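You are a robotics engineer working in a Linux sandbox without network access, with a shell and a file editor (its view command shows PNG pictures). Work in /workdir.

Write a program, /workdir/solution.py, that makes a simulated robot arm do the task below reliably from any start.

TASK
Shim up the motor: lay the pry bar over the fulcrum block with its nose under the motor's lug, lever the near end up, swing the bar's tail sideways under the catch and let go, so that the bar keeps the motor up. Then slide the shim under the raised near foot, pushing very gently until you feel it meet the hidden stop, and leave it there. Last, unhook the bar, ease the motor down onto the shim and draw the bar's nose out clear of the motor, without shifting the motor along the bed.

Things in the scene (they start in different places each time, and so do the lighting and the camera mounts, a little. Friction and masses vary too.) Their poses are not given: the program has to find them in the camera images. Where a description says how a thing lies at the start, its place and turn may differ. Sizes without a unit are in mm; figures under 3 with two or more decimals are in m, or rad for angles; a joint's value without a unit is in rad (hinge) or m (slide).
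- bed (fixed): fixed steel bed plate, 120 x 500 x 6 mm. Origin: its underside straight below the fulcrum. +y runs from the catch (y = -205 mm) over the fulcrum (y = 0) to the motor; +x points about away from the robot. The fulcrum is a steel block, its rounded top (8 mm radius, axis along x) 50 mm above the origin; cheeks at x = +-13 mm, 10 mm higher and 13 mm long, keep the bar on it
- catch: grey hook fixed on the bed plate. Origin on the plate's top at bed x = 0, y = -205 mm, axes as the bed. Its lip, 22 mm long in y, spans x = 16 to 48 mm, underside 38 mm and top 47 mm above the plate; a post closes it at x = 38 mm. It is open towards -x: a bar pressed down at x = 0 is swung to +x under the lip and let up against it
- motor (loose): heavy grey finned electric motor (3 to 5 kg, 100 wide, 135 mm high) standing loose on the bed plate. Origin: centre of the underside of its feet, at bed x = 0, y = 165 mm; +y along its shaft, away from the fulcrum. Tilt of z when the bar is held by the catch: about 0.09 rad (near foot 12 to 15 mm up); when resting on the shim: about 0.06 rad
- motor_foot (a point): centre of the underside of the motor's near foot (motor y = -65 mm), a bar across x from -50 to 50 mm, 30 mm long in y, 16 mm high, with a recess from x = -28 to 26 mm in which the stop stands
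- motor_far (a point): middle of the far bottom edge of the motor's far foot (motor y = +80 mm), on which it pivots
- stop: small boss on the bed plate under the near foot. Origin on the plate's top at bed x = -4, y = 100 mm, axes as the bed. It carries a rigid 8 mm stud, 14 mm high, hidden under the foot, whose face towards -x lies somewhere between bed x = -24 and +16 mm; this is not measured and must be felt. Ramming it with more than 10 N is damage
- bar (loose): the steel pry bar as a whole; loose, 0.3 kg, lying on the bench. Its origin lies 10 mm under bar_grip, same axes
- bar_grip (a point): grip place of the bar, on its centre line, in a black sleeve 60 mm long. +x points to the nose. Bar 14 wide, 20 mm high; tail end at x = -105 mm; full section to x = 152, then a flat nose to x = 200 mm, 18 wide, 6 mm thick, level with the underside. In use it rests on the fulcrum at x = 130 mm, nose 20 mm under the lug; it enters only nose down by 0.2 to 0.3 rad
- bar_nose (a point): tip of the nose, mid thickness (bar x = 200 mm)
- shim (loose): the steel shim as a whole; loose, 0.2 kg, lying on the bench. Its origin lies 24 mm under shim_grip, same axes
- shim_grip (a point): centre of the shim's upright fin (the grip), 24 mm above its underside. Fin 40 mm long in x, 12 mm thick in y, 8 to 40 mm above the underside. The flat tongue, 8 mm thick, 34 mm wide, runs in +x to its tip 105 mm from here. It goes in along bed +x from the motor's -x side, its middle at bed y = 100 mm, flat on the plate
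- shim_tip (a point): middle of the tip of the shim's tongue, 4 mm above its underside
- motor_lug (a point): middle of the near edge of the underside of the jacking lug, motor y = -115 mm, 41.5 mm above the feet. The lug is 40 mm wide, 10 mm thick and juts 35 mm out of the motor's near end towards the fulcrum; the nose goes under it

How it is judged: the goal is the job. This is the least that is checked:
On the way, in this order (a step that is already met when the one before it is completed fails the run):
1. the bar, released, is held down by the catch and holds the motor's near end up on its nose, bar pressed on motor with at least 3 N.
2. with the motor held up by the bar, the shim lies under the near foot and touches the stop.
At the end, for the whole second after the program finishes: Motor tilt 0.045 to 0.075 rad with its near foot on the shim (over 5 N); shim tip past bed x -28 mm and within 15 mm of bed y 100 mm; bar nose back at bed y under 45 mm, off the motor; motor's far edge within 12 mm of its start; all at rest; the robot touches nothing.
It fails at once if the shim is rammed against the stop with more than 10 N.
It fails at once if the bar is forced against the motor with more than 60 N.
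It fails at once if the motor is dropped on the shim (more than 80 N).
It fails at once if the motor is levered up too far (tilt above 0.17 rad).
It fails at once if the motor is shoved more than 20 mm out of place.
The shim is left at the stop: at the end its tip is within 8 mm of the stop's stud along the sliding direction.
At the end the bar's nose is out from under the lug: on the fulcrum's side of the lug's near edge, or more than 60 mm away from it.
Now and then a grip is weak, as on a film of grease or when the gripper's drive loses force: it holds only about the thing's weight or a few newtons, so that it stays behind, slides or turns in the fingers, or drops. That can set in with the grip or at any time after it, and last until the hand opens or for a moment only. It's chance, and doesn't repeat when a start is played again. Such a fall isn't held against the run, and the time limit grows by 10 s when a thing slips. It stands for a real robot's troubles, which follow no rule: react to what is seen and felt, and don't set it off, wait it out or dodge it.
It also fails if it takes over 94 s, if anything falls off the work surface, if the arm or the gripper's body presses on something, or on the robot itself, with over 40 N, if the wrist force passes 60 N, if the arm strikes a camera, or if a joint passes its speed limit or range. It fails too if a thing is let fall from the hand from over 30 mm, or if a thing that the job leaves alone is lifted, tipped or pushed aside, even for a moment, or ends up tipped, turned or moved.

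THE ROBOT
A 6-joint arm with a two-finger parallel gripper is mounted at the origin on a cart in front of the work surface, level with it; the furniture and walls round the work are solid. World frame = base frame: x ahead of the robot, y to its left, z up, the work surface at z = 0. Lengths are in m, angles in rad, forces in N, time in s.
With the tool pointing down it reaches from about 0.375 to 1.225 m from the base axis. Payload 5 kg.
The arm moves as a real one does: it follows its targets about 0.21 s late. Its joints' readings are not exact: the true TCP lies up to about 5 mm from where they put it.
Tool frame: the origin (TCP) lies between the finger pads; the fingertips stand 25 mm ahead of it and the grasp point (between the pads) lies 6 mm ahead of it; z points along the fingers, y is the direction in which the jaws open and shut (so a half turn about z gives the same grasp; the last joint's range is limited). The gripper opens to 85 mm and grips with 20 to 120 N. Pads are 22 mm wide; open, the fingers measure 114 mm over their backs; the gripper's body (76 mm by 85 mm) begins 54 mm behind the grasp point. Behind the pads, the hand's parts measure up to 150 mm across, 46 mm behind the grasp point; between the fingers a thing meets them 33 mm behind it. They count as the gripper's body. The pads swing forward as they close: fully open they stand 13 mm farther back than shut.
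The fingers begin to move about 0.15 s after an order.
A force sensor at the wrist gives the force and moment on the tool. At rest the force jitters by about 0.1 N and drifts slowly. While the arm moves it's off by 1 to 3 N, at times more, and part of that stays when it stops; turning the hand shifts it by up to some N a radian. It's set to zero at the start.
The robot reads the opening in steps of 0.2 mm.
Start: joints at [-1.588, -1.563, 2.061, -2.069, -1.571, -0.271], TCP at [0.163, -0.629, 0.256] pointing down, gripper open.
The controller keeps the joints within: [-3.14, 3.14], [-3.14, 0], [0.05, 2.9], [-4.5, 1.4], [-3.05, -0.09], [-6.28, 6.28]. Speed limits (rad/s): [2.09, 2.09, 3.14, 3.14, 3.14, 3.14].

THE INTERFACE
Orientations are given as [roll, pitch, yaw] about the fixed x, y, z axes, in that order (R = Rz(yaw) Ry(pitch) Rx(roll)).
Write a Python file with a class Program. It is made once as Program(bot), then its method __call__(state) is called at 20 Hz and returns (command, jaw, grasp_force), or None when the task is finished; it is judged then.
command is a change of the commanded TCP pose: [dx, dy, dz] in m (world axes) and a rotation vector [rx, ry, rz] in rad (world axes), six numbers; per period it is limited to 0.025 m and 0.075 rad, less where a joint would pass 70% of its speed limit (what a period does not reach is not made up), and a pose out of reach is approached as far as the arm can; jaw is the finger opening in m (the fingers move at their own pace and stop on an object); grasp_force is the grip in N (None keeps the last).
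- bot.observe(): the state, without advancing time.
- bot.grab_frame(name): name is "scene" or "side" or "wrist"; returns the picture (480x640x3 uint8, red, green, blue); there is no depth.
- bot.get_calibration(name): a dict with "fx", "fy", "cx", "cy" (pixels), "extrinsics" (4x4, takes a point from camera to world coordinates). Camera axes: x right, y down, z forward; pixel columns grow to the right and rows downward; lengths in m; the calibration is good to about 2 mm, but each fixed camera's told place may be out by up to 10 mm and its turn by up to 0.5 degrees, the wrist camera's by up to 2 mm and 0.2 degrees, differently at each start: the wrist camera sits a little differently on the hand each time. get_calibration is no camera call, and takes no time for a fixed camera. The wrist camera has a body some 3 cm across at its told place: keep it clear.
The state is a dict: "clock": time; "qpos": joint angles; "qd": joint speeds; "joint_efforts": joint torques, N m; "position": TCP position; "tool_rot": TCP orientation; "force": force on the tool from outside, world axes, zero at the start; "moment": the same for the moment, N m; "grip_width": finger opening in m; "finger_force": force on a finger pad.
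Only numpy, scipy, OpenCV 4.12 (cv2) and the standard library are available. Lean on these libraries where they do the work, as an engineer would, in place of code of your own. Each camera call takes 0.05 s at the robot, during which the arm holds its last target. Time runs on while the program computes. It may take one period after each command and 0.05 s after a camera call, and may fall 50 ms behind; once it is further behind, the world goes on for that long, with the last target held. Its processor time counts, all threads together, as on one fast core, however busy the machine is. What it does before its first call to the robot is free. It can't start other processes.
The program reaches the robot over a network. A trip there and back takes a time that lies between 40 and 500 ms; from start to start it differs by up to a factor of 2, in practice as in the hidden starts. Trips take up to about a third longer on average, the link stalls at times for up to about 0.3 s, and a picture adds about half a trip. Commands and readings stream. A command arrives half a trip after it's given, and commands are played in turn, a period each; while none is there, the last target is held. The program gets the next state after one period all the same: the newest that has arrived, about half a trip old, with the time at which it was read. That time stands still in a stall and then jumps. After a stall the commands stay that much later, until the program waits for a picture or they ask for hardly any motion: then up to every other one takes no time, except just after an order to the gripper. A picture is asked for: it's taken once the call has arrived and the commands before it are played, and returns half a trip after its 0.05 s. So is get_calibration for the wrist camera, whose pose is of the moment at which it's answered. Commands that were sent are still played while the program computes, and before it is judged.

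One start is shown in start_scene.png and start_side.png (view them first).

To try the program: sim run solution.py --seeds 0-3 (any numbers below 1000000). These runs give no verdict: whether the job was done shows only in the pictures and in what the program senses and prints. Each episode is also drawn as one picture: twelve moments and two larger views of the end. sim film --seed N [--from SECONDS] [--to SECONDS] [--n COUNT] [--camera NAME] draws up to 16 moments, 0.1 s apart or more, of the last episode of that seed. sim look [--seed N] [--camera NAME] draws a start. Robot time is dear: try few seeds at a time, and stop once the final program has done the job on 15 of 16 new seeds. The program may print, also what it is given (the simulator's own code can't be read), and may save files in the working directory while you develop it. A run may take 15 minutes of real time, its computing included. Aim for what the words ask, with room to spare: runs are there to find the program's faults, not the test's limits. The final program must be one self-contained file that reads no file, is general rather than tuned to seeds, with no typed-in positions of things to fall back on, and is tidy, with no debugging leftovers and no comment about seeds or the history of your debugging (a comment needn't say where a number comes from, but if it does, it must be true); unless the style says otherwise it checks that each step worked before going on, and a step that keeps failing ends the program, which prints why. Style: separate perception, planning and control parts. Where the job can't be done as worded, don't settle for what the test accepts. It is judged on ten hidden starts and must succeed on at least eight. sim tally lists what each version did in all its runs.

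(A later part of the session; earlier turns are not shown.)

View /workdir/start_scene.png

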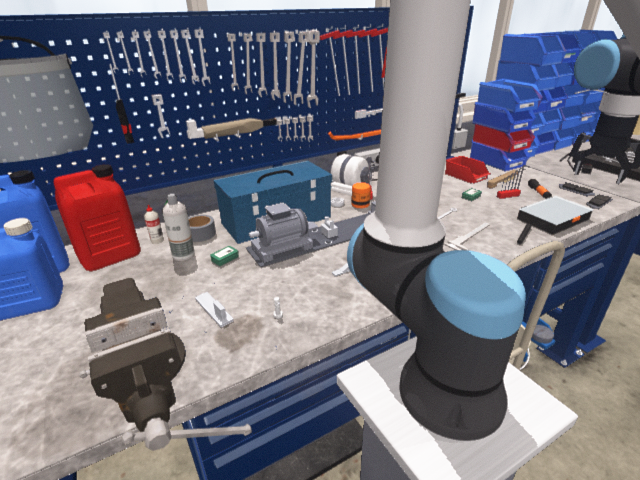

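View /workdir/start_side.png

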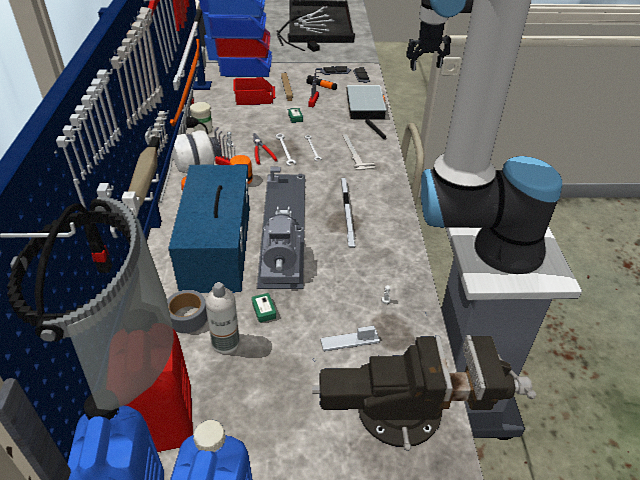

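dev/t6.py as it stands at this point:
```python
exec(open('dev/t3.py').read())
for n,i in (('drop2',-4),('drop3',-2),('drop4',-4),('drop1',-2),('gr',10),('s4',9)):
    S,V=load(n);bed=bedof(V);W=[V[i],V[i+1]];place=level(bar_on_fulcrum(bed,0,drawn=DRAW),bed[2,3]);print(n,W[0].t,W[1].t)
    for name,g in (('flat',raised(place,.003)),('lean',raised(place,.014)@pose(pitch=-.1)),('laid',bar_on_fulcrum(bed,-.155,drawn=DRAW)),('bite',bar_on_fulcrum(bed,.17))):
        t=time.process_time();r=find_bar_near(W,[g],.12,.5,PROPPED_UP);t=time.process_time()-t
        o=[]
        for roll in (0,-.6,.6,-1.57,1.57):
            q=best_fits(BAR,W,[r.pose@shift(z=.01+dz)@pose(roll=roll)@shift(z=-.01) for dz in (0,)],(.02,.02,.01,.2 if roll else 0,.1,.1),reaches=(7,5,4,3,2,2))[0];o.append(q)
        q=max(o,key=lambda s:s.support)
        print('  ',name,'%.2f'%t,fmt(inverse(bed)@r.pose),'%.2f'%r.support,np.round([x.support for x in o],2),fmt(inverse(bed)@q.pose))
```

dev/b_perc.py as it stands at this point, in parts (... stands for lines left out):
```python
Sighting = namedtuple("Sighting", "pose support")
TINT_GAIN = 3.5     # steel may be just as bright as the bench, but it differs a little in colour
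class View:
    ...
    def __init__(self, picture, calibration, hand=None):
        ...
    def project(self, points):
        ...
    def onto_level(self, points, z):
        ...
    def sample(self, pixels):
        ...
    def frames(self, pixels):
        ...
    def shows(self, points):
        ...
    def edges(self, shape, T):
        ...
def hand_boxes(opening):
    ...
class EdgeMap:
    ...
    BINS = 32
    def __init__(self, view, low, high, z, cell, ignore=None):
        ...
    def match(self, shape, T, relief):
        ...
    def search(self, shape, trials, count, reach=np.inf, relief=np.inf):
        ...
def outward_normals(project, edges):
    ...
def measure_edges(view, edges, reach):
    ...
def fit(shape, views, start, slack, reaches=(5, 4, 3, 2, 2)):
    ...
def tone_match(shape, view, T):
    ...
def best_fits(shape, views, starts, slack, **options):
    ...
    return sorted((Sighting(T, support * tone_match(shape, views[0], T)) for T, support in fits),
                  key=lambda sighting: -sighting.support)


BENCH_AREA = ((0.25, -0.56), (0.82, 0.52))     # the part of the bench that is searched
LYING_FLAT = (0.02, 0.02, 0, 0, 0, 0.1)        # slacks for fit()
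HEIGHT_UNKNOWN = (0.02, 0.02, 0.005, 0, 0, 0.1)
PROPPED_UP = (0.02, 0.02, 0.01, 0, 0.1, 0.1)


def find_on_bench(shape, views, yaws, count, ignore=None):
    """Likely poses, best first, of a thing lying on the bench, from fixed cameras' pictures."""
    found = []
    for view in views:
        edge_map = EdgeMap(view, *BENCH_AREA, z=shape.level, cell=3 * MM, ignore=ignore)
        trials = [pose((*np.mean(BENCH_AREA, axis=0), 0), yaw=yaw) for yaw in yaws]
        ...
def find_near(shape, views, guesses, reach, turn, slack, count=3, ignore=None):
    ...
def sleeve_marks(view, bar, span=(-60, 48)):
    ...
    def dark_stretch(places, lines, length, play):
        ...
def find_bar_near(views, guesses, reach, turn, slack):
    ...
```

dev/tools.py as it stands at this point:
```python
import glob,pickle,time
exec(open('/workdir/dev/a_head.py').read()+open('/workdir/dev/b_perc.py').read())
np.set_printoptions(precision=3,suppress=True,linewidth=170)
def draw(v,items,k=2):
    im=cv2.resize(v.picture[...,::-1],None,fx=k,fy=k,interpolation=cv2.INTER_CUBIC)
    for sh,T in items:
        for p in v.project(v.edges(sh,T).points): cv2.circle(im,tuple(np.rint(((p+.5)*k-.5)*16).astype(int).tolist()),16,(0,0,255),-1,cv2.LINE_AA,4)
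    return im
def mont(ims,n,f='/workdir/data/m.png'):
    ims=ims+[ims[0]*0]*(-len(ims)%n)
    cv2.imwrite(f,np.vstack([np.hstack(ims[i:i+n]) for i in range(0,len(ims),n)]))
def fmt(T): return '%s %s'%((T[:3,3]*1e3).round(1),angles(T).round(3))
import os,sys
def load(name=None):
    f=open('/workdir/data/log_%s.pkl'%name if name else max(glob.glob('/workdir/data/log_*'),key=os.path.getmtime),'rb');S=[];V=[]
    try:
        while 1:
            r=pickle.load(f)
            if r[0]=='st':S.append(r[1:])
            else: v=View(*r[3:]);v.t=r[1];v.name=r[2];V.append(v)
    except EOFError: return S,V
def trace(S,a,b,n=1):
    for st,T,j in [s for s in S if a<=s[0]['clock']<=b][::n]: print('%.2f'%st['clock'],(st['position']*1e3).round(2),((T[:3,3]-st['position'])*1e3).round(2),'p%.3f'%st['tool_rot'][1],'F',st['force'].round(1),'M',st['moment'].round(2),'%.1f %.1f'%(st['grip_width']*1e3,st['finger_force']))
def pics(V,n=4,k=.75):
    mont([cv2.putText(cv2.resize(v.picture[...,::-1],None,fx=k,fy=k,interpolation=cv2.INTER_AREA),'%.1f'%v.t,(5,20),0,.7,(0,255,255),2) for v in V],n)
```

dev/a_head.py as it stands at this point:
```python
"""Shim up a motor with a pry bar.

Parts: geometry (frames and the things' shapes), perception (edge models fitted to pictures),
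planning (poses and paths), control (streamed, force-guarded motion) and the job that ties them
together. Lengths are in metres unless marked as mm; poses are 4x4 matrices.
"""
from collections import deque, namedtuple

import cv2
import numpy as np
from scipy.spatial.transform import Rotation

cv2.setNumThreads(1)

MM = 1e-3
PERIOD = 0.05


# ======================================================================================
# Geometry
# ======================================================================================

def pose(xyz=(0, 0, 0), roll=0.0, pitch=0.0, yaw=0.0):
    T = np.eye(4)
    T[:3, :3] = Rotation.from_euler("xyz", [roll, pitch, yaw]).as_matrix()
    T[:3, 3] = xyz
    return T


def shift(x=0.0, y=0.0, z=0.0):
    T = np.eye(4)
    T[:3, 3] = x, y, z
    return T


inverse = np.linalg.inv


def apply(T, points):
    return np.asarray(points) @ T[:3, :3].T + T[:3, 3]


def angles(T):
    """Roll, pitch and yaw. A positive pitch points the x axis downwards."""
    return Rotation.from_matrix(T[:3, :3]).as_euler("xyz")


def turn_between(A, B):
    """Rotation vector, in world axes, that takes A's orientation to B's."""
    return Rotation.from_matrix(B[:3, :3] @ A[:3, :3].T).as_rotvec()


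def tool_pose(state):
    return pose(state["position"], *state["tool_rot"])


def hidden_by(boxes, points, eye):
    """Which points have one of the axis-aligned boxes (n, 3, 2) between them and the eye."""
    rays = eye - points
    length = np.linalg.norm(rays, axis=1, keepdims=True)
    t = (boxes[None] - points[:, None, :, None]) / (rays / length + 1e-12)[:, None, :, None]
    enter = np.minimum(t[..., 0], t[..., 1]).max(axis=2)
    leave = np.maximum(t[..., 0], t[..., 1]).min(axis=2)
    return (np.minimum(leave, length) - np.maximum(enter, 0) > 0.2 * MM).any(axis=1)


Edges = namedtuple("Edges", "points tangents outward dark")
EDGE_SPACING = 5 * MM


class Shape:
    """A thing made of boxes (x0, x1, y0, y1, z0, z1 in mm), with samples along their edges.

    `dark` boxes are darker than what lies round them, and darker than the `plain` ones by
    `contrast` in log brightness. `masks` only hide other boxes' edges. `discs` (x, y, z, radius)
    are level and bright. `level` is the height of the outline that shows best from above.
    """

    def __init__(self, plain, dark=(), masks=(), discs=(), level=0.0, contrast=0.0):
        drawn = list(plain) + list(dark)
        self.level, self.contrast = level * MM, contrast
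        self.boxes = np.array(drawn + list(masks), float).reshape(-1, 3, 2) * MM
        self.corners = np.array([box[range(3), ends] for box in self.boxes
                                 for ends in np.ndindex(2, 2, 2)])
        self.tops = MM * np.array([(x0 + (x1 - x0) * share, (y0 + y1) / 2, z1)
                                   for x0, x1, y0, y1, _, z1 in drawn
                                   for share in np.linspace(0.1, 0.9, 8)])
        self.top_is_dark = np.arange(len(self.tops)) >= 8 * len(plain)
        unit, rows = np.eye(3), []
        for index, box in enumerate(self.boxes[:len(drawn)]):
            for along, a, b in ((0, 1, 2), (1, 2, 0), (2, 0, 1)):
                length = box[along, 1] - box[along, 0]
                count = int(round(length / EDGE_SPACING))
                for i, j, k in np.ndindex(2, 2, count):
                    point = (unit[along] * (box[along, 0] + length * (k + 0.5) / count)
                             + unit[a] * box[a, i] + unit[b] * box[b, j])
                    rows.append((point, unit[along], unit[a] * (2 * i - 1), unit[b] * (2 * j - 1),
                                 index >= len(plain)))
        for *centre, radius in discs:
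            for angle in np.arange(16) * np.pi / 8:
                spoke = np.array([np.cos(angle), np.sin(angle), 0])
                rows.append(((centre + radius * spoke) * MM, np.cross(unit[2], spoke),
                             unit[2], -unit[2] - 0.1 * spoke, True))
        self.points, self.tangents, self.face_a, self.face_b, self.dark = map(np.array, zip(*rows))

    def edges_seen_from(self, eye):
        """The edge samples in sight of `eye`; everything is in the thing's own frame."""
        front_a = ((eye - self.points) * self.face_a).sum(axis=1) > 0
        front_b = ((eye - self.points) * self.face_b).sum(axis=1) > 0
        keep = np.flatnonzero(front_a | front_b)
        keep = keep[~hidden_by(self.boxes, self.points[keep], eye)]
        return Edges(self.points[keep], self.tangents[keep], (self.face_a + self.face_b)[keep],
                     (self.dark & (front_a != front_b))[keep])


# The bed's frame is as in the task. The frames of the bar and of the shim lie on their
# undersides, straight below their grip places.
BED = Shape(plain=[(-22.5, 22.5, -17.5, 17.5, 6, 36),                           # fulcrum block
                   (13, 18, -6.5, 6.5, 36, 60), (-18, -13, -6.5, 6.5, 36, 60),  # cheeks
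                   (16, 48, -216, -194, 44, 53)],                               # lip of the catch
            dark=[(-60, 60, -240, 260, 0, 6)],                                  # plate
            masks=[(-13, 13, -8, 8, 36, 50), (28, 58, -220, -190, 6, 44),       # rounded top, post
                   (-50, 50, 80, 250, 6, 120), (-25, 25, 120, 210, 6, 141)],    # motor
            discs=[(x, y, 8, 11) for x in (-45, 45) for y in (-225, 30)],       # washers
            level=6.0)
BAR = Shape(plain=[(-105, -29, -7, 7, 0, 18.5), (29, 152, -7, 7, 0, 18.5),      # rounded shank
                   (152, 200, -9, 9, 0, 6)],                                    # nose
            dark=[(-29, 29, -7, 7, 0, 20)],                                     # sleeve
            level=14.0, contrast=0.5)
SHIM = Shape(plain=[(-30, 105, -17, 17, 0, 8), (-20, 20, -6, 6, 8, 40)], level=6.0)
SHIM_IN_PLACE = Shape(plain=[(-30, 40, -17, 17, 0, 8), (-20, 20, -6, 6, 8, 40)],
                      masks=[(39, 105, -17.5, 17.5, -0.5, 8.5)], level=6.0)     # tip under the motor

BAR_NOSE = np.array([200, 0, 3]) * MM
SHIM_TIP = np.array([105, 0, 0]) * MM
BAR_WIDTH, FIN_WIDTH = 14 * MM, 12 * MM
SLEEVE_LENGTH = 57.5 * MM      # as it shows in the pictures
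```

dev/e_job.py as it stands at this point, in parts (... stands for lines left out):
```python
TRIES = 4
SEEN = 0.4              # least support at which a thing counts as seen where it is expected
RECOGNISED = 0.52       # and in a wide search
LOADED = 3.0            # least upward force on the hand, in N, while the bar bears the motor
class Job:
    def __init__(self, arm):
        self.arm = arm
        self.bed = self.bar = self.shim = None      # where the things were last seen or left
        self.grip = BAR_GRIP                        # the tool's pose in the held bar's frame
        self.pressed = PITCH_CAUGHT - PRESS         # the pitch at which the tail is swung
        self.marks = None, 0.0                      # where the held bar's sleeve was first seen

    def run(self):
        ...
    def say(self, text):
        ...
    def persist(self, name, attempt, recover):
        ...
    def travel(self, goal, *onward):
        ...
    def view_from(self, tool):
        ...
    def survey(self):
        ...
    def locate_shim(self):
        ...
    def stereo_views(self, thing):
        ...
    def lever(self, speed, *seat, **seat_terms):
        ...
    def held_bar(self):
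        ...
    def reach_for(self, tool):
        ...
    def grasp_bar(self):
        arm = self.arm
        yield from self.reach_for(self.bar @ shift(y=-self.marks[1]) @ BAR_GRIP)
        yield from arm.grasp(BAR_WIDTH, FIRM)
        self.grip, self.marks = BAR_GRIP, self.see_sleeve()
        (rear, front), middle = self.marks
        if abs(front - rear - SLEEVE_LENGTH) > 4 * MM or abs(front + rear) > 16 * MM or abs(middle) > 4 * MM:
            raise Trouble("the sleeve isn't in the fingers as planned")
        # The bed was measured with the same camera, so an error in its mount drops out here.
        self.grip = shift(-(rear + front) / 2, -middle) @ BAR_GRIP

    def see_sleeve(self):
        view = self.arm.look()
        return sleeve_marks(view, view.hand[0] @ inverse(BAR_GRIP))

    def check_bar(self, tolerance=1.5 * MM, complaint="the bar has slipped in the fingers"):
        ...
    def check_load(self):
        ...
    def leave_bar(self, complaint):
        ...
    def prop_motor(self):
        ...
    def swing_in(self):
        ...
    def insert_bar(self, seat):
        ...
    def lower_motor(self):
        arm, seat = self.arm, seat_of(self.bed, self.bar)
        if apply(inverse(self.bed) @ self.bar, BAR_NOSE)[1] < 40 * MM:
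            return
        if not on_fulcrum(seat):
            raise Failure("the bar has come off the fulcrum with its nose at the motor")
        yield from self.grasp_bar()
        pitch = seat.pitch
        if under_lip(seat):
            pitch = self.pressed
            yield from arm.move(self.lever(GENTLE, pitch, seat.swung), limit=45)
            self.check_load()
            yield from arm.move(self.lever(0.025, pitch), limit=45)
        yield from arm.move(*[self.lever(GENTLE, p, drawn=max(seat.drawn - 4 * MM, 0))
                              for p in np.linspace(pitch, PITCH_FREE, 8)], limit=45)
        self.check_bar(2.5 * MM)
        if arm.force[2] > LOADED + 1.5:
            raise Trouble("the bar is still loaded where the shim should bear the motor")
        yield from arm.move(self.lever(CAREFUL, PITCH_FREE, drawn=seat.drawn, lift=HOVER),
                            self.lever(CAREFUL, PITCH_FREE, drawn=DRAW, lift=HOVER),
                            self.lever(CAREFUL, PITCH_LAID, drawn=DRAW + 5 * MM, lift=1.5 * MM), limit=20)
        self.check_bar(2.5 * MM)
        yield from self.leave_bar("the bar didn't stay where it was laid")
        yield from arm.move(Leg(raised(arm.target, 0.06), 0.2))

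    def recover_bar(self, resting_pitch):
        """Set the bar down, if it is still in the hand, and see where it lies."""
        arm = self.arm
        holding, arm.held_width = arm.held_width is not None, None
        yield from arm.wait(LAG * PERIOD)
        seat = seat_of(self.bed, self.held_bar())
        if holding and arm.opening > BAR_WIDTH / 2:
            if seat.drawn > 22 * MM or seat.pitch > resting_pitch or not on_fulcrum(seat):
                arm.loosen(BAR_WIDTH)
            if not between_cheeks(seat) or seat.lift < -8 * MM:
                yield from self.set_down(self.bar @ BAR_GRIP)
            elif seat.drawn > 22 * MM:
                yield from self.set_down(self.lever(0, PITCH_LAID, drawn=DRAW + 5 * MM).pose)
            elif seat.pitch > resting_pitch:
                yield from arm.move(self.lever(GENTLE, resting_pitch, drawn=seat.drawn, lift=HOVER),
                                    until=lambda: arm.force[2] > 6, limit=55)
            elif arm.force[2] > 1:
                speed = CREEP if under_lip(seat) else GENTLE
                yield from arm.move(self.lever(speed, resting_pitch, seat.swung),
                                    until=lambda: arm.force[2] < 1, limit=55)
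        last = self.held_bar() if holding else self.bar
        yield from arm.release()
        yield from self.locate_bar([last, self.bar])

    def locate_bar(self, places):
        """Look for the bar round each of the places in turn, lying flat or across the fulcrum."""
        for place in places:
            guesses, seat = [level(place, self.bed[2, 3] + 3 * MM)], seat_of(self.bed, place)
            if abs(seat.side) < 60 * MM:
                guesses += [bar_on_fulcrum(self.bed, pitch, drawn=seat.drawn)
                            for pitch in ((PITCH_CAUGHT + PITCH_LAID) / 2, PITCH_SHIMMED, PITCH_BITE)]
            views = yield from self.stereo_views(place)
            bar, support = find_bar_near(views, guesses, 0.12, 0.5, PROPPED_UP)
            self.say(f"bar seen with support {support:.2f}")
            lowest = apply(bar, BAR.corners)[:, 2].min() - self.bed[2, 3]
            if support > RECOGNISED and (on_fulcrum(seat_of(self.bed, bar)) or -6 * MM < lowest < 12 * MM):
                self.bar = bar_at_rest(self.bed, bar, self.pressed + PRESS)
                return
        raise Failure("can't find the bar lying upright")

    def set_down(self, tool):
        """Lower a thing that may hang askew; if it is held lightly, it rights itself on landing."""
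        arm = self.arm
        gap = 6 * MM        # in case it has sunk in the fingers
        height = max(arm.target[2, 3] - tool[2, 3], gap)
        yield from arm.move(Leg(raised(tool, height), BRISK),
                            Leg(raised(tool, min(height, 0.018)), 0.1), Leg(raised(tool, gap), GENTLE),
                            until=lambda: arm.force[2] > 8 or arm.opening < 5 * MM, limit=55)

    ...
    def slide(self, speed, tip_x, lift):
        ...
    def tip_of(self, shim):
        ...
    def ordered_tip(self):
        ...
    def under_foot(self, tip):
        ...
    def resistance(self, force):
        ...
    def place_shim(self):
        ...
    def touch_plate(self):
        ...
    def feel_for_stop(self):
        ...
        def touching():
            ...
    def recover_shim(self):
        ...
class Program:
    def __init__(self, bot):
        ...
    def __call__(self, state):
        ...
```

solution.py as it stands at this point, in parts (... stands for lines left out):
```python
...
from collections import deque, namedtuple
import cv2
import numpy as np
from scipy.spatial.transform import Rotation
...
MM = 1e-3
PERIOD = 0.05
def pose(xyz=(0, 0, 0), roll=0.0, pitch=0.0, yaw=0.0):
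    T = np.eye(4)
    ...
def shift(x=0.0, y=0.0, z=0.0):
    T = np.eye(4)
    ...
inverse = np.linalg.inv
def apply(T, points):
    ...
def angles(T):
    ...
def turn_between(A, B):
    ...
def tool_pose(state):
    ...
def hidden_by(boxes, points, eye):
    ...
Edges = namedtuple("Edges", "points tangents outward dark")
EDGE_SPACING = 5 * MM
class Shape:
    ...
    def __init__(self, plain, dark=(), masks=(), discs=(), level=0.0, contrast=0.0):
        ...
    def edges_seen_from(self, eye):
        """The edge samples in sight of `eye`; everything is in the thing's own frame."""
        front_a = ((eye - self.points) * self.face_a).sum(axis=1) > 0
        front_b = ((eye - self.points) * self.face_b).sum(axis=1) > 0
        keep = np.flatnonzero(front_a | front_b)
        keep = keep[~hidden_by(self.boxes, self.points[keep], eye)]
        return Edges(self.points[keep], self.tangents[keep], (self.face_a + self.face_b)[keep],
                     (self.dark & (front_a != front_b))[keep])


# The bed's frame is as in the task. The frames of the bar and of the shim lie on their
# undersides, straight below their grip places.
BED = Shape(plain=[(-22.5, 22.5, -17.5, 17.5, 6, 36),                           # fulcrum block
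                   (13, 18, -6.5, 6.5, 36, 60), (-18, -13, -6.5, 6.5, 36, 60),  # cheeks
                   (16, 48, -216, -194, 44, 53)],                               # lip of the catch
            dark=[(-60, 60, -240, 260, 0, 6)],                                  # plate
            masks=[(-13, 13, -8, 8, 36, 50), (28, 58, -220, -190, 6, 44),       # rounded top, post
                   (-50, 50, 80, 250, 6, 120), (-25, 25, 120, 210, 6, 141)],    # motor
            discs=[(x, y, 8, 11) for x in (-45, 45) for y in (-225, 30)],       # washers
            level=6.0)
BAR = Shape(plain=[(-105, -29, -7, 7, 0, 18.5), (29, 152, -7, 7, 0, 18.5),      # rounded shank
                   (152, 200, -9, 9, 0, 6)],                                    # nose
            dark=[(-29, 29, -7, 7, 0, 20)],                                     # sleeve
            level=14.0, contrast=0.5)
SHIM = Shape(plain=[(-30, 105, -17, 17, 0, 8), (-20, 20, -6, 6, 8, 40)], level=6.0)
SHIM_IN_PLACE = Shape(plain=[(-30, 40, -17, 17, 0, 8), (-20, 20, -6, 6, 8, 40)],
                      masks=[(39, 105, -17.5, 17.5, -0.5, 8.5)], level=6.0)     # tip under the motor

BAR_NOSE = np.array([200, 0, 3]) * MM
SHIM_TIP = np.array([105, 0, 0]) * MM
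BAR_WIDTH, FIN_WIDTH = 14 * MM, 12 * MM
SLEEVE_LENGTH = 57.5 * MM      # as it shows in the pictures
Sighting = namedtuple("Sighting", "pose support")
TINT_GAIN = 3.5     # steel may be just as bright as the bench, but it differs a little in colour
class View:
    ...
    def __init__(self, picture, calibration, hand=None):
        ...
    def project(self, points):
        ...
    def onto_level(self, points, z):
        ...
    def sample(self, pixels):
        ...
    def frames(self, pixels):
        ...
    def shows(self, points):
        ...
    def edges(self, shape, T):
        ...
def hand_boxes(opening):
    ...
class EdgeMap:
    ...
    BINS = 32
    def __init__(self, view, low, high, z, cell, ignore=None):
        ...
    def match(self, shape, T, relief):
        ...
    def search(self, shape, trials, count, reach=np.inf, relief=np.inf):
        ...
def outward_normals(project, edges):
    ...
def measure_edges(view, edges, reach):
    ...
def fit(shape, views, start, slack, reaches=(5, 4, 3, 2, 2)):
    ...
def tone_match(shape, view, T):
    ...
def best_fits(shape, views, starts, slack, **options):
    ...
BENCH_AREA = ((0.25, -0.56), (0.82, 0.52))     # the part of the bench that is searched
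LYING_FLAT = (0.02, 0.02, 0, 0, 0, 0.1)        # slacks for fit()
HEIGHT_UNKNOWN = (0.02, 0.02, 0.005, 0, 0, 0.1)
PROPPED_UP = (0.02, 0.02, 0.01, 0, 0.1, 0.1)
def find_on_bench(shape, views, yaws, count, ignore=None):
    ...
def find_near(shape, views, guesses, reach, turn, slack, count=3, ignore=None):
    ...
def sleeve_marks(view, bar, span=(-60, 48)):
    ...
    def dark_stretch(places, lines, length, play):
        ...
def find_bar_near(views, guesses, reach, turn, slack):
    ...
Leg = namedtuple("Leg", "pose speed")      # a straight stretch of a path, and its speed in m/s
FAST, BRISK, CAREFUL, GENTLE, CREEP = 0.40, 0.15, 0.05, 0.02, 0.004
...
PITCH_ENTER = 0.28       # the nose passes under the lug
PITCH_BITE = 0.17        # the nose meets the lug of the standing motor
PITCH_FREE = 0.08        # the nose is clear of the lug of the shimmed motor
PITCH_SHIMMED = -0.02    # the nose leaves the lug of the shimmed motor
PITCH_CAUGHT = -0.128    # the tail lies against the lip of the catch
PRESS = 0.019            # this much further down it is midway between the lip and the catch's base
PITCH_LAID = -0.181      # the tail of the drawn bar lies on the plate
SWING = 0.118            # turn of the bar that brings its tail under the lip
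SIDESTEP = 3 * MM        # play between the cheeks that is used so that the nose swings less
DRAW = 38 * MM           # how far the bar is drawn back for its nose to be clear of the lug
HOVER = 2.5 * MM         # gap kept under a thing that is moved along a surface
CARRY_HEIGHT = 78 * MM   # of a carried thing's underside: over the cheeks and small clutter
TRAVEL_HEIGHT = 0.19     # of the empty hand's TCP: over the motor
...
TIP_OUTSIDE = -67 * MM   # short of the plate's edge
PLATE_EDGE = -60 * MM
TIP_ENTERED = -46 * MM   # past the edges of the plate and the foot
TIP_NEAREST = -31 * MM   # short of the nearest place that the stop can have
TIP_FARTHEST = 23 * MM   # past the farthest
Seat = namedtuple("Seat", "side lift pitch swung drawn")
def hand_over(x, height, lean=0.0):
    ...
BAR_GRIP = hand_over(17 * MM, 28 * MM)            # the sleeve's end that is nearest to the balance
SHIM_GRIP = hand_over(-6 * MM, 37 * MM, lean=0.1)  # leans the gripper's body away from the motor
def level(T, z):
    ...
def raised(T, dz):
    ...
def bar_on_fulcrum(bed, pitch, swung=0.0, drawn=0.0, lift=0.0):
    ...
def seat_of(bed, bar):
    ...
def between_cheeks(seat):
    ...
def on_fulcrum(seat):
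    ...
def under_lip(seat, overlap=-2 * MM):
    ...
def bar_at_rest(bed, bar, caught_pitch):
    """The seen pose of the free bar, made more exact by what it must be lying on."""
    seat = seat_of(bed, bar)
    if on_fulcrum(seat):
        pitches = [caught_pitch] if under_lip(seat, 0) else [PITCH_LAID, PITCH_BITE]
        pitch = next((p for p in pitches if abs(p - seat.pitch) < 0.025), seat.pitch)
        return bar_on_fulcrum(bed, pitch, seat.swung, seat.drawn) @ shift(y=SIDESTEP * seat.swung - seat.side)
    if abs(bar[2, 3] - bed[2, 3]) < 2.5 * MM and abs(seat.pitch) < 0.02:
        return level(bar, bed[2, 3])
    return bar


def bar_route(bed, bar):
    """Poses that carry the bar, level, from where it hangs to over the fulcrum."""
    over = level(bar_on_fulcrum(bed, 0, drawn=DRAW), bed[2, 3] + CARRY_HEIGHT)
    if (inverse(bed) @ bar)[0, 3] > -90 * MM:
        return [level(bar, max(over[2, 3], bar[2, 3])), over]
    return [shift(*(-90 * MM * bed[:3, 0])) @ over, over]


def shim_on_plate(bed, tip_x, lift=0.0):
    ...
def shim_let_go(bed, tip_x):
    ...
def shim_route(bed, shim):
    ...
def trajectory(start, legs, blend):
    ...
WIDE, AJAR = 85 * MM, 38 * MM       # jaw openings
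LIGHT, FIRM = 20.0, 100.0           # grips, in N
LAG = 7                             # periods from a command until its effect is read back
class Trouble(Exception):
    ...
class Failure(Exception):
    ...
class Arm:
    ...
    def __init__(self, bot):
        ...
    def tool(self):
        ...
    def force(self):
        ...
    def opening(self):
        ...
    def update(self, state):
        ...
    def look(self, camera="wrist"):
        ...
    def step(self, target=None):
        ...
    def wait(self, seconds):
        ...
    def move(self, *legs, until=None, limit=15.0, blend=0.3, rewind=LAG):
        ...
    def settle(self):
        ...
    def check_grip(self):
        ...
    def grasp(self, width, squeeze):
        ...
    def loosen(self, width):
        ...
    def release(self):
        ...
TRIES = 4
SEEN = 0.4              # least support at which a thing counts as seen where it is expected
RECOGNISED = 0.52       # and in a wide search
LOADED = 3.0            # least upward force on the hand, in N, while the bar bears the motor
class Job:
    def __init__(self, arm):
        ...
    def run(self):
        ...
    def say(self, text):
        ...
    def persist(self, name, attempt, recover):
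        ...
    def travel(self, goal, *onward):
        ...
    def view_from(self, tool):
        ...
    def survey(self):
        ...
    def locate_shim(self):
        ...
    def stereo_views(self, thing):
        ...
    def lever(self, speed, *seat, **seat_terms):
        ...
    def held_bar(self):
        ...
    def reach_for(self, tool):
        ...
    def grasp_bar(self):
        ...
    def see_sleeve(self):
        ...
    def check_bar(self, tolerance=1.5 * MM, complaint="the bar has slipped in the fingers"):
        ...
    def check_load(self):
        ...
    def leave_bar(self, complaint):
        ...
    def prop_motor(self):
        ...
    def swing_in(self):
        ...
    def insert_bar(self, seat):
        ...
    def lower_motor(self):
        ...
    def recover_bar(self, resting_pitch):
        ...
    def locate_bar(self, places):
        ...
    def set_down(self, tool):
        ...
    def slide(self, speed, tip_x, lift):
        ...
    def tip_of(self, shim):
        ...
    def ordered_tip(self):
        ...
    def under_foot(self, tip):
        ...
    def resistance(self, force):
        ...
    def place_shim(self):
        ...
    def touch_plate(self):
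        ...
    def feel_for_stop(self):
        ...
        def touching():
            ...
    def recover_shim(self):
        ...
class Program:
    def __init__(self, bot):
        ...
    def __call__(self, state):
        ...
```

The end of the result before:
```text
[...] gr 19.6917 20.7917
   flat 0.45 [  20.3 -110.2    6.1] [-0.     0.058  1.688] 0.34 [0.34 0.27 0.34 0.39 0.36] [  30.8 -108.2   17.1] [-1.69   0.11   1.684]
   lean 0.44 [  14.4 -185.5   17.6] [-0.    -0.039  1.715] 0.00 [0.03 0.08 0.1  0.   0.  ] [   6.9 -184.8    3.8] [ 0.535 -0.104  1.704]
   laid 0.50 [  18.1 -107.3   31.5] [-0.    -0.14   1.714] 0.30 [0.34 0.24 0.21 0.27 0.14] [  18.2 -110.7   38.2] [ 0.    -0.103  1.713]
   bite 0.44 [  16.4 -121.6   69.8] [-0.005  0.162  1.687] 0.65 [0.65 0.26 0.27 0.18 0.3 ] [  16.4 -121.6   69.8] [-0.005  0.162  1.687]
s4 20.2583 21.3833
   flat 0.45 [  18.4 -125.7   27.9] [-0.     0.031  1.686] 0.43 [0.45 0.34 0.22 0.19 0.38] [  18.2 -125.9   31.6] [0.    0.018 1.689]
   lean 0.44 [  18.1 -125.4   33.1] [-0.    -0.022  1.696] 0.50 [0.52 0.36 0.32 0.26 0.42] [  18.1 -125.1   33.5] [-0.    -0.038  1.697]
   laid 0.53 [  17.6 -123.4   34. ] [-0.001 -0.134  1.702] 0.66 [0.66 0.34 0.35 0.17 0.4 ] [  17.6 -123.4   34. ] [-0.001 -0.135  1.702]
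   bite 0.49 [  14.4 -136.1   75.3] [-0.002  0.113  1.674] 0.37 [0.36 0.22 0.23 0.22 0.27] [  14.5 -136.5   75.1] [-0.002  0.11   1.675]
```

```bash
cd /workdir; python3 - <<'E'
exec(open('/workdir/dev/ed.py').read())
ed('a_head','SHIM = Shape','''SLEEVE = Shape(plain=[(-45, -29, -7, 7, 0, 18.5), (29, 45, -7, 7, 0, 18.5)],
               dark=[(-29, 29, -7, 7, 0, 20)], level=14.0, contrast=0.7)
SHIM = Shape''')
ed('b_perc','PROPPED_UP = (0.02, 0.02, 0.01, 0, 0.1, 0.1)\n','PROPPED_UP = (0.02, 0.02, 0.01, 0, 0.1, 0.1)\nROLLED_OVER = (0.02, 0.02, 0.01, 0.2, 0.1, 0.1)\n')
s=open('dev/b_perc.py').read()+'''

def find_fallen_bar(views, guesses, reach, turn):
    """Find the bar by its sleeve, lying at the height and pitch of any of the guesses, or rolled."""
    sleeve = find_near(SLEEVE, views[:1], guesses[:1], reach, turn, LYING_FLAT, count=20).pose
    middle = np.array([[0, 0, 10 * MM]])
    starts = []
    for guess in guesses:
        place = views[0].onto_level(apply(sleeve, middle), guess[2, 3] + 10 * MM)[0]
        starts.append(pose((*place, guess[2, 3]), pitch=angles(guess)[1], yaw=angles(sleeve)[2]))
    upright = find_bar_near(views, starts, 0.012, 0.15, PROPPED_UP)
    rolls = [upright.pose @ pose(middle[0], roll=roll) @ shift(*-middle[0]) for roll in (-1.5, -0.6, 0.6, 1.5)]
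    rolled = best_fits(BAR, views, rolls, ROLLED_OVER, reaches=(7, 5, 4, 3, 2, 2))[0]
    return rolled if rolled.support > upright.support + 0.05 else upright
''';open('dev/b_perc.py','w').write(s)
E
cat > dev/t6.py <<'E'
exec(open('dev/t3.py').read());ims=[]
for n,i in (('drop2',-4),('drop3',-2),('drop4',-4),('drop1',-2),('gr',10),('s4',9),('baroff',5),('5902511',6)):
    S,V=load(n);bed=bedof(V);place=level(bar_on_fulcrum(bed,0,drawn=DRAW),bed[2,3])
    for W in ([V[i],V[i+1]],[V[i+1],V[i]]):
        G=[raised(place,.003),raised(place,.016)@pose(pitch=-.11)]+[bar_on_fulcrum(bed,p,drawn=DRAW*(n[0]=='d')) for p in(-.155,-.02,.17)]
        t=time.process_time();r=find_fallen_bar(W,G,.15,.6);print(n,'%.2f'%(time.process_time()-t),fmt(inverse(bed)@r.pose),'%.2f'%r.support)
    ims.append(draw(W[0],[(BAR,r.pose)],1))
mont(ims[:6],3)
E
python3 dev/t6.py
```

View /workdir/data/m.png

```text
drop2 1.06 [ 67.5 -27.3  -3.1] [-0.004  0.152  1.563] 0.45
drop2 1.28 [ -33.2 -165.9   12.7] [ 1.528 -0.056  1.622] 0.49
drop3 1.18 [ -67.7 -165.6   -0.5] [-0.    -0.004  1.579] 0.68
drop3 1.15 [ -67.7 -165.5   -0.5] [ 0.    -0.004  1.579] 0.68
drop4 1.02 [ -33.6 -164.6    9.3] [ 0.554 -0.034  1.608] 0.67
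drop4 1.11 [ -33.1 -164.9   11.3] [ 0.523 -0.033  1.606] 0.71
drop1 1.22 [-127.8 -159.3   -0.9] [-0.    -0.008  1.508] 0.69
drop1 1.16 [-127.8 -159.3   -0.9] [-0.    -0.008  1.508] 0.69
gr 1.18 [  16.3 -121.6   69.8] [-0.002  0.162  1.687] 0.65
gr 1.05 [ 54.8 -55.3  69.6] [0.003 0.002 1.571] 0.31
s4 1.22 [  17.6 -123.4   34.1] [ 0.    -0.135  1.702] 0.66
s4 1.10 [  17.6 -123.4   34.1] [-0.002 -0.135  1.702] 0.66
baroff 1.19 [-149.  -121.8   -1.8] [ 0.    -0.006  1.482] 0.75
baroff 1.20 [-149.  -121.8   -1.7] [ 0.    -0.006  1.482] 0.75
5902511 1.21 [-147.1 -156.9   -1.7] [-0.    -0.008  1.586] 0.80
5902511 1.23 [-147.2 -156.9   -1.8] [ 0.    -0.008  1.586] 0.80
```

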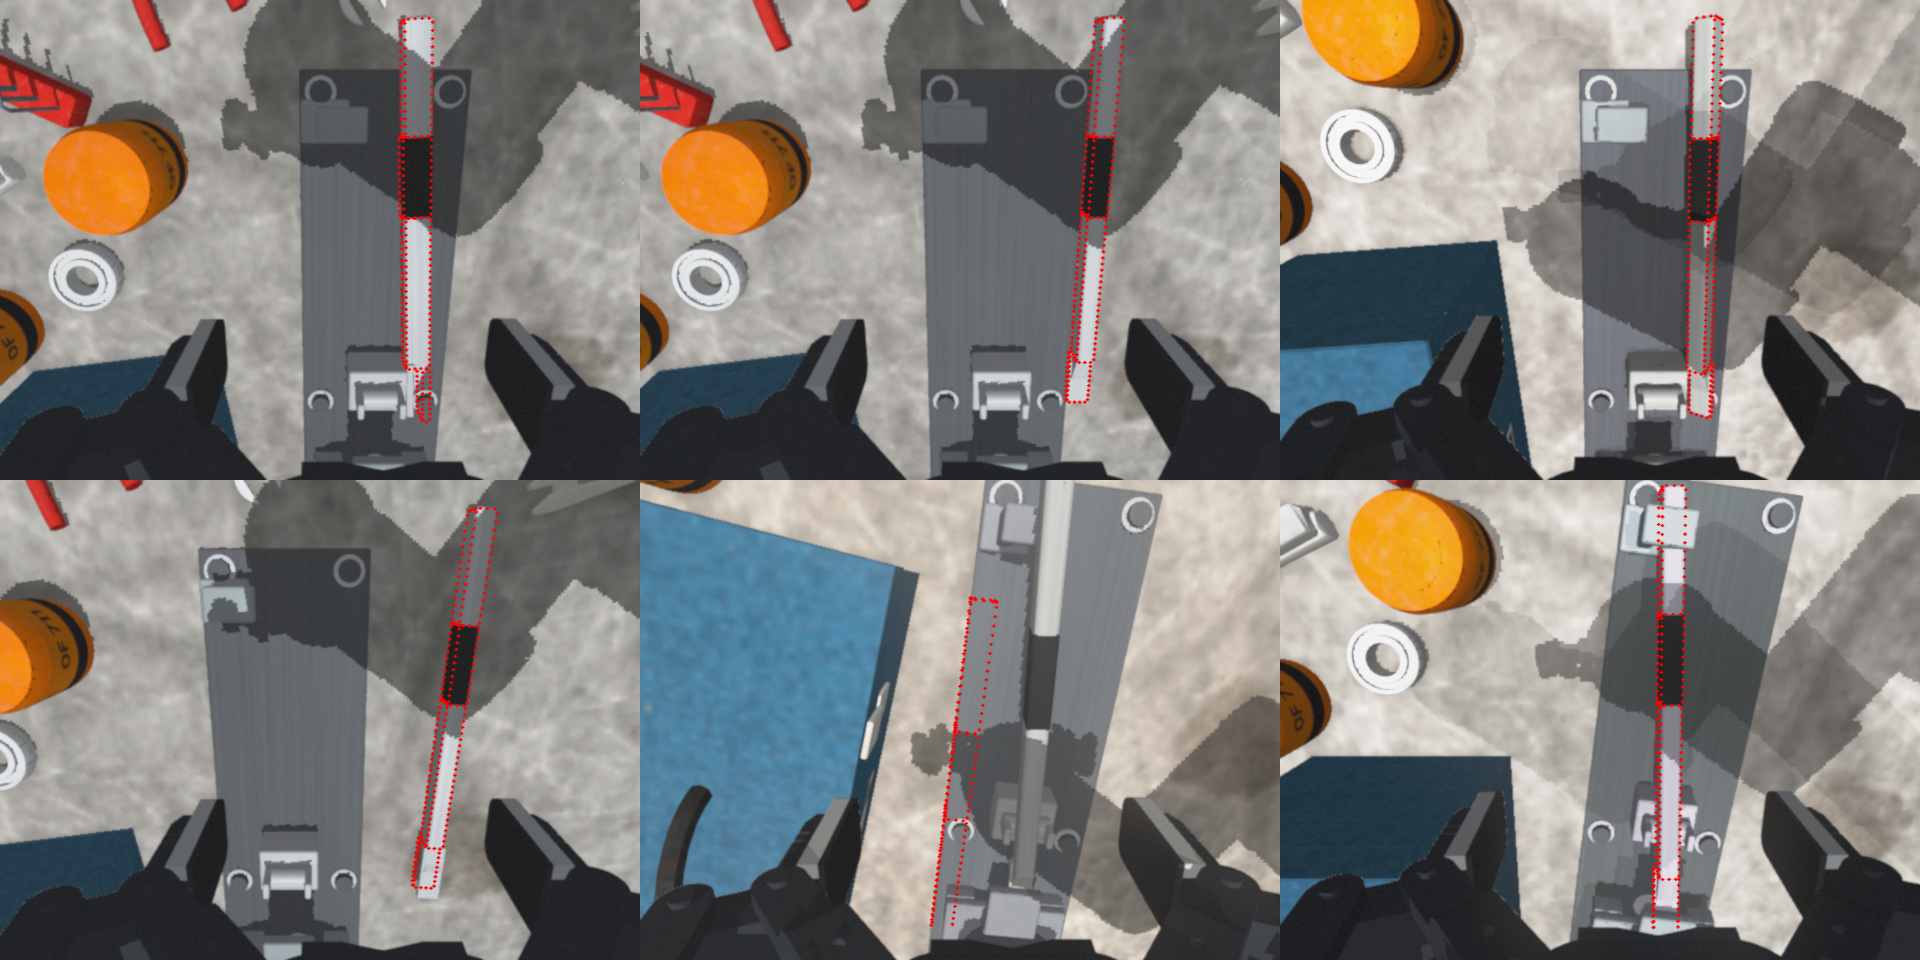

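```bash
cd /workdir; python3 - <<'E'
exec(open('/workdir/dev/ed.py').read())
ed('a_head','BAR_NOSE =','BAR_MIDDLE = np.array([0, 0, 10]) * MM\nBAR_NOSE =')
ed('b_perc','guesses[:1], reach, turn, LYING_FLAT, count=20','[guesses[0], guesses[-1]], reach, turn, LYING_FLAT, 12',
'''    middle = np.array([[0, 0, 10 * MM]])
''','',"apply(sleeve, middle), guess[2, 3] + 10 * MM","apply(sleeve, [BAR_MIDDLE]), guess[2, 3] + BAR_MIDDLE[2]",
"upright.pose @ pose(middle[0], roll=roll) @ shift(*-middle[0])","rolled_by(upright.pose, roll)",
'''lying at the height and pitch of any of the guesses, or rolled."""''','''rolled or not, at the height and pitch of a guess (lowest first)."""''')
open('dev/a_head.py','a').write('''

def rolled_by(bar, angle):
    return bar @ pose(BAR_MIDDLE, roll=angle) @ shift(*-BAR_MIDDLE)
''')
ed('d_ctrl','38 * MM ','32 * MM ')
ed('c_plan','def bar_route','''def plan_bar_grasp(bed, bar):
    """The bar's pose once the pads have squared it up, and a grip whose fingertips clear the plate."""
    bar = rolled_by(bar, -0.25 * angles(bar)[0])
    fingertips = np.array([(0, -24, 24), (0, -7, 25), (0, 7, 25), (0, 24, 24)]) * MM
    for rise in np.arange(9) * MM:
        grip = raised(BAR_GRIP, rise)
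        x, y, z = apply(inverse(bed) @ bar @ grip, fingertips).T
        over_plate = (np.abs(x) < 63 * MM) & (y > -254 * MM)
        if (z - 6 * MM * over_plate > 2.2 * MM).all():
            return bar, grip
    return bar, None


def bar_route''',"    if on_fulcrum(seat):\n        pitches","    if abs(angles(bar)[0]) > 0.15:\n        return bar\n    if on_fulcrum(seat):\n        pitches",
'''    if abs(bar[2, 3] - bed[2, 3]) < 2.5 * MM and abs(seat.pitch) < 0.02:
        return level(bar, bed[2, 3])
''','''    for floor in (bed[2, 3], bed[2, 3] + 6 * MM):
        if -3 * MM < bar[2, 3] - floor < 1.5 * MM and abs(seat.pitch) < 0.018:
            return level(bar, floor)
''')
s=open('dev/e_job.py').read();a=s.index("        for place in places:");b=s.index("    def set_down")
s=s[:a]+'''        for place in places:
            flat, seat = level(place, self.bed[2, 3] + 3 * MM), seat_of(self.bed, place)
            guesses = [flat, raised(flat, 13 * MM) @ pose(pitch=-0.11)]
            if abs(seat.side) < 60 * MM:
                guesses += [bar_on_fulcrum(self.bed, pitch, drawn=seat.drawn)
                            for pitch in ((PITCH_CAUGHT + PITCH_LAID) / 2, PITCH_SHIMMED, PITCH_BITE)]
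            views = yield from self.stereo_views(place)
            for pair in (views, views[::-1]):
                bar, support = find_fallen_bar(pair, guesses, 0.14, 0.6)
                self.say(f"bar seen with support {support:.2f}")
                lowest = apply(bar, BAR.corners)[:, 2].min() - self.bed[2, 3]
                if support > RECOGNISED and (on_fulcrum(seat_of(self.bed, bar)) or -6 * MM < lowest < 12 * MM):
                    if abs(angles(bar)[0]) > 0.9:
                        raise Failure("the bar has fallen on its side")
                    self.bar = bar_at_rest(self.bed, bar, self.pressed + PRESS)
                    return
        raise Failure("can't find the bar lying upright")

'''+s[b:]
open('dev/e_job.py','w').write(s)
ed('e_job','''        yield from self.reach_for(self.bar @ shift(y=-self.marks[1]) @ BAR_GRIP)''','''        self.bar, self.planned_grip = plan_bar_grasp(self.bed, self.bar)
        if self.planned_grip is None:
            raise Failure("the fingers can't get round the bar where it lies")
        yield from self.reach_for(self.bar @ shift(y=-self.sideways_error) @ self.planned_grip)''',
"self.marks = BAR_GRIP, self","self.marks = self.planned_grip, self","-middle) @ BAR_GRIP","-middle) @ self.planned_grip\n        self.sideways_error = middle","inverse(BAR_GRIP)","inverse(self.planned_grip)","self.bar @ BAR_GRIP","self.bar @ self.planned_grip",
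'''        self.grip = BAR_GRIP                        # the tool's pose in the held bar's frame
''','''        self.planned_grip = self.grip = BAR_GRIP    # the tool's pose in the bar's frame: planned, seen
        self.sideways_error = 0.0                   # how far the wrist camera sees things off to the side
''',"self.marks = None, 0.0 ","self.marks = None      ",
"self.lever(GENTLE, pitch, seat.swung)","self.lever(GENTLE, pitch, min(seat.swung, 0.98))","TRIES = 4","TRIES = 5")
E
python3 dev/t6.py; bash dev/inj "{0:[('insert_bar',1.7,'moment')],4:[('feel_for_stop',.2,'drop')],7:[('insert_bar',1.7,'drop')],2:[('insert_bar',1.2,'drive')]}"; sim run dev/logged.py --seeds 0,2,4,7 | grep -v drawn
```

```text
drop2 1.19 [ -23.2 -189.3   78.7] [-0.001  0.173  1.629] 0.42
drop2 1.25 [ -14.8 -165.1   13.3] [-1.503 -0.021  1.633] 0.66
drop3 1.18 [ -67.7 -165.6   -0.5] [-0.    -0.004  1.579] 0.68
drop3 1.21 [ -67.7 -165.5   -0.5] [ 0.    -0.004  1.579] 0.68
drop4 1.24 [ -33.6 -164.6    9.3] [ 0.554 -0.034  1.608] 0.67
drop4 1.24 [ -33.5 -162.5    3.4] [ 0.541 -0.118  1.603] 0.55
drop1 1.20 [-127.8 -159.3   -0.9] [-0.    -0.008  1.508] 0.69
drop1 1.25 [-127.8 -159.3   -0.9] [-0.    -0.008  1.508] 0.69
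gr 1.53 [  16.3 -121.6   69.8] [-0.001  0.162  1.687] 0.65
gr 1.33 [  16.3 -121.6   69.8] [-0.     0.162  1.687] 0.66
s4 1.36 [  17.6 -123.4   34.1] [ 0.    -0.135  1.702] 0.66
s4 1.36 [  17.6 -123.4   34.1] [-0.001 -0.135  1.702] 0.66
baroff 1.38 [-149.  -121.8   -1.8] [ 0.    -0.006  1.482] 0.75
baroff 1.11 [-149.  -121.8   -1.7] [ 0.    -0.006  1.482] 0.75
5902511 1.29 [-147.1 -156.9   -1.7] [-0.    -0.008  1.586] 0.80
5902511 1.23 [-147.2 -156.9   -1.8] [ 0.    -0.008  1.586] 0.80
seed 0: ran (14.92 s, 1.62 s of it while the program computed)
  peaks (forces smoothed over 0.04 s; joint_speed as a share of its limit): {'wrist_N': 15.75, 'joint_speed': 0.34}
  printed:
    log 5628638
      4.4 s  bed seen with support 0.70, bar with 0.71
          7.6 [-30.8  27. ] 0.8 [1.1 1.1 2. ] p0.000
          8.4 [-30.5  27. ] 0.8 [-0.3  0.1 -2.8] p-0.000
      9.9 s  trouble in propping the motor up: the fingers are empty
          injected ('insert_bar', 1.7, 'moment') at 9.3
     12.9 s  bar seen with support 0.64
     12.9 s  giving up: the bar has fallen on its side
seed 2: ran (77.5 s, 1.3 s of it while the program computed)
  peaks (forces smoothed over 0.04 s; joint_speed as a share of its limit): {'wrist_N': 26.34, 'joint_speed': 0.58}
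  printed:
    log 5867434
      4.9 s  bed seen with support 0.73, bar with 0.69
          8.1 [-30.8  26.8] 0.5 [0.6 0.9 2.9] p0.000
          9.0 [-30.8  26.8] 0.5 [-0.  -0.1 -2.9] p-0.000
      9.6 s  trouble in propping the motor up: the grip has lost its force
          injected ('insert_bar', 1.2, 'drive') at 9.2
     13.9 s  bar seen with support 0.74
          17.2 [-29.   28.5] 0.5 [1.3 0.1 1.1] p0.000
          18.2 [-29.   28.5] 0.5 [ 0.2 -0.2 -2.8] p-0.000
          20.1 [-29.   28.5] 0.5 [ 0.1 -0.2 -2.6] p-0.000
          22.2 [-29.   28.5] 0.4 [-0.1 -0.  -2.8] p0.280
          24.3 [-29.   28.2] 0.3 [ -6.1 -21.6  12.7] p-0.139
          26.8 [-29.2  28.2] 0.2 [ -9.6 -13.8  11.2] p-0.144
          28.7 [-30.2  27.8] 0.1 [ 0.1 -0.3  0.2] p-0.131
     28.7 s  the catch holds the bar, and the bar holds the motor up
     32.0 s  shim seen with support 0.76
          touch [-31.    0.    0.4] bed z -0.6
          push peak 4.0
     63.4 s  stop felt at bed x = 1.5 mm; shim's tip seen at 2.5 mm, 0.8 mm off its track, with support 0.73
          67.6 [-29.2  28.2] 0.2 [-1.4 -0.3  1.6] p-0.127
          68.6 [-29.2  28. ] 0.2 [ -4.5 -13.5  10.1] p-0.142
          72.0 [-29.5  28.2] 0.4 [ 0.8  1.9 -0.2] p0.078
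          74.4 [-29.2  28.2] 0.4 [ 0.1 -0.1 -2.7] p-0.177
          75.0 [-29.5  28. ] 0.4 [-0.2 -0.1  0.2] p-0.181
     76.1 s  done: the motor rests on the shim and the bar is clear
seed 4: ran (73.6 s, 1.18 s of it while the program computed)
  peaks (forces smoothed over 0.04 s; joint_speed as a share of its limit): {'wrist_N': 28.66, 'joint_speed': 0.5}
  printed:
    log 5693900
      4.8 s  bed seen with support 0.75, bar with 0.70
          8.0 [-30.   27.2] 0.1 [0.8 1.3 2.4] p0.000
          8.8 [-30.   27.2] 0.1 [ 0.   0.2 -3. ] p-0.000
          10.8 [-30.   27.2] 0.2 [-0.  -0.1 -3.3] p-0.000
          12.9 [-30.   27.2] 0.1 [-0.2  0.1 -2.8] p0.280
          15.0 [-30.  27.] -0.1 [ -7.2 -23.5  12.7] p-0.139
          17.3 [-30.2  27. ] -0.2 [ -9.9 -15.   10.9] p-0.144
          19.1 [-31.5  26.2] -0.3 [ 0.  0. -0.] p-0.133
     19.1 s  the catch holds the bar, and the bar holds the motor up
     21.9 s  shim seen with support 0.81
          touch [-31.    0.    0.2] bed z -1.4
          push peak 7.2
     35.6 s  trouble in placing the shim: the shim rubs, or gives way in the fingers
          injected ('feel_for_stop', 0.2, 'drop') at 33.1
     37.7 s  shim seen at the foot with support 0.80
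          touch [-31.    0.    0.6] bed z -1.4
          push peak 3.6
     59.4 s  stop felt at bed x = -10.1 mm; shim's tip seen at -9.9 mm, 0.9 mm off its track, with support 0.78
          63.6 [-29.2  28. ] -0.2 [-1.6 -0.3  2. ] p-0.129
          64.6 [-29.2  28. ] -0.2 [ -4.9 -16.3   9.9] p-0.144
          67.9 [-29.2  28. ] 0.0 [1.7 2.7 0.7] p0.078
          70.3 [-29.2  28. ] -0.0 [ 0.3 -0.3 -3. ] p-0.178
          71.0 [-29.2  27.8] 0.1 [ 0.2  0.  -0. ] p-0.181
     72.2 s  done: the motor rests on the shim and the bar is clear
seed 7: ran (19.69 s, 2.72 s of it while the program computed)
  peaks (forces smoothed over 0.04 s; joint_speed as a share of its limit): {'wrist_N': 12.34, 'joint_speed': 0.35}
  printed:
    log 5636844
      4.9 s  bed seen with support 0.81, bar with 0.68
          7.9 [-30.  27.] -0.4 [1.4 0.3 0.8] p0.000
          8.9 [-30.  27.] -0.5 [ 0.1 -0.  -3. ] p-0.000
     10.4 s  trouble in propping the motor up: the fingers are empty
          injected ('insert_bar', 1.7, 'drop') at 9.6
     13.9 s  bar seen with support 0.33
     13.9 s  bar seen with support 0.56
     17.4 s  bar seen with support 0.43
     17.4 s  bar seen with support 0.58
     17.4 s  giving up: can't find the bar lying upright
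4 run
```

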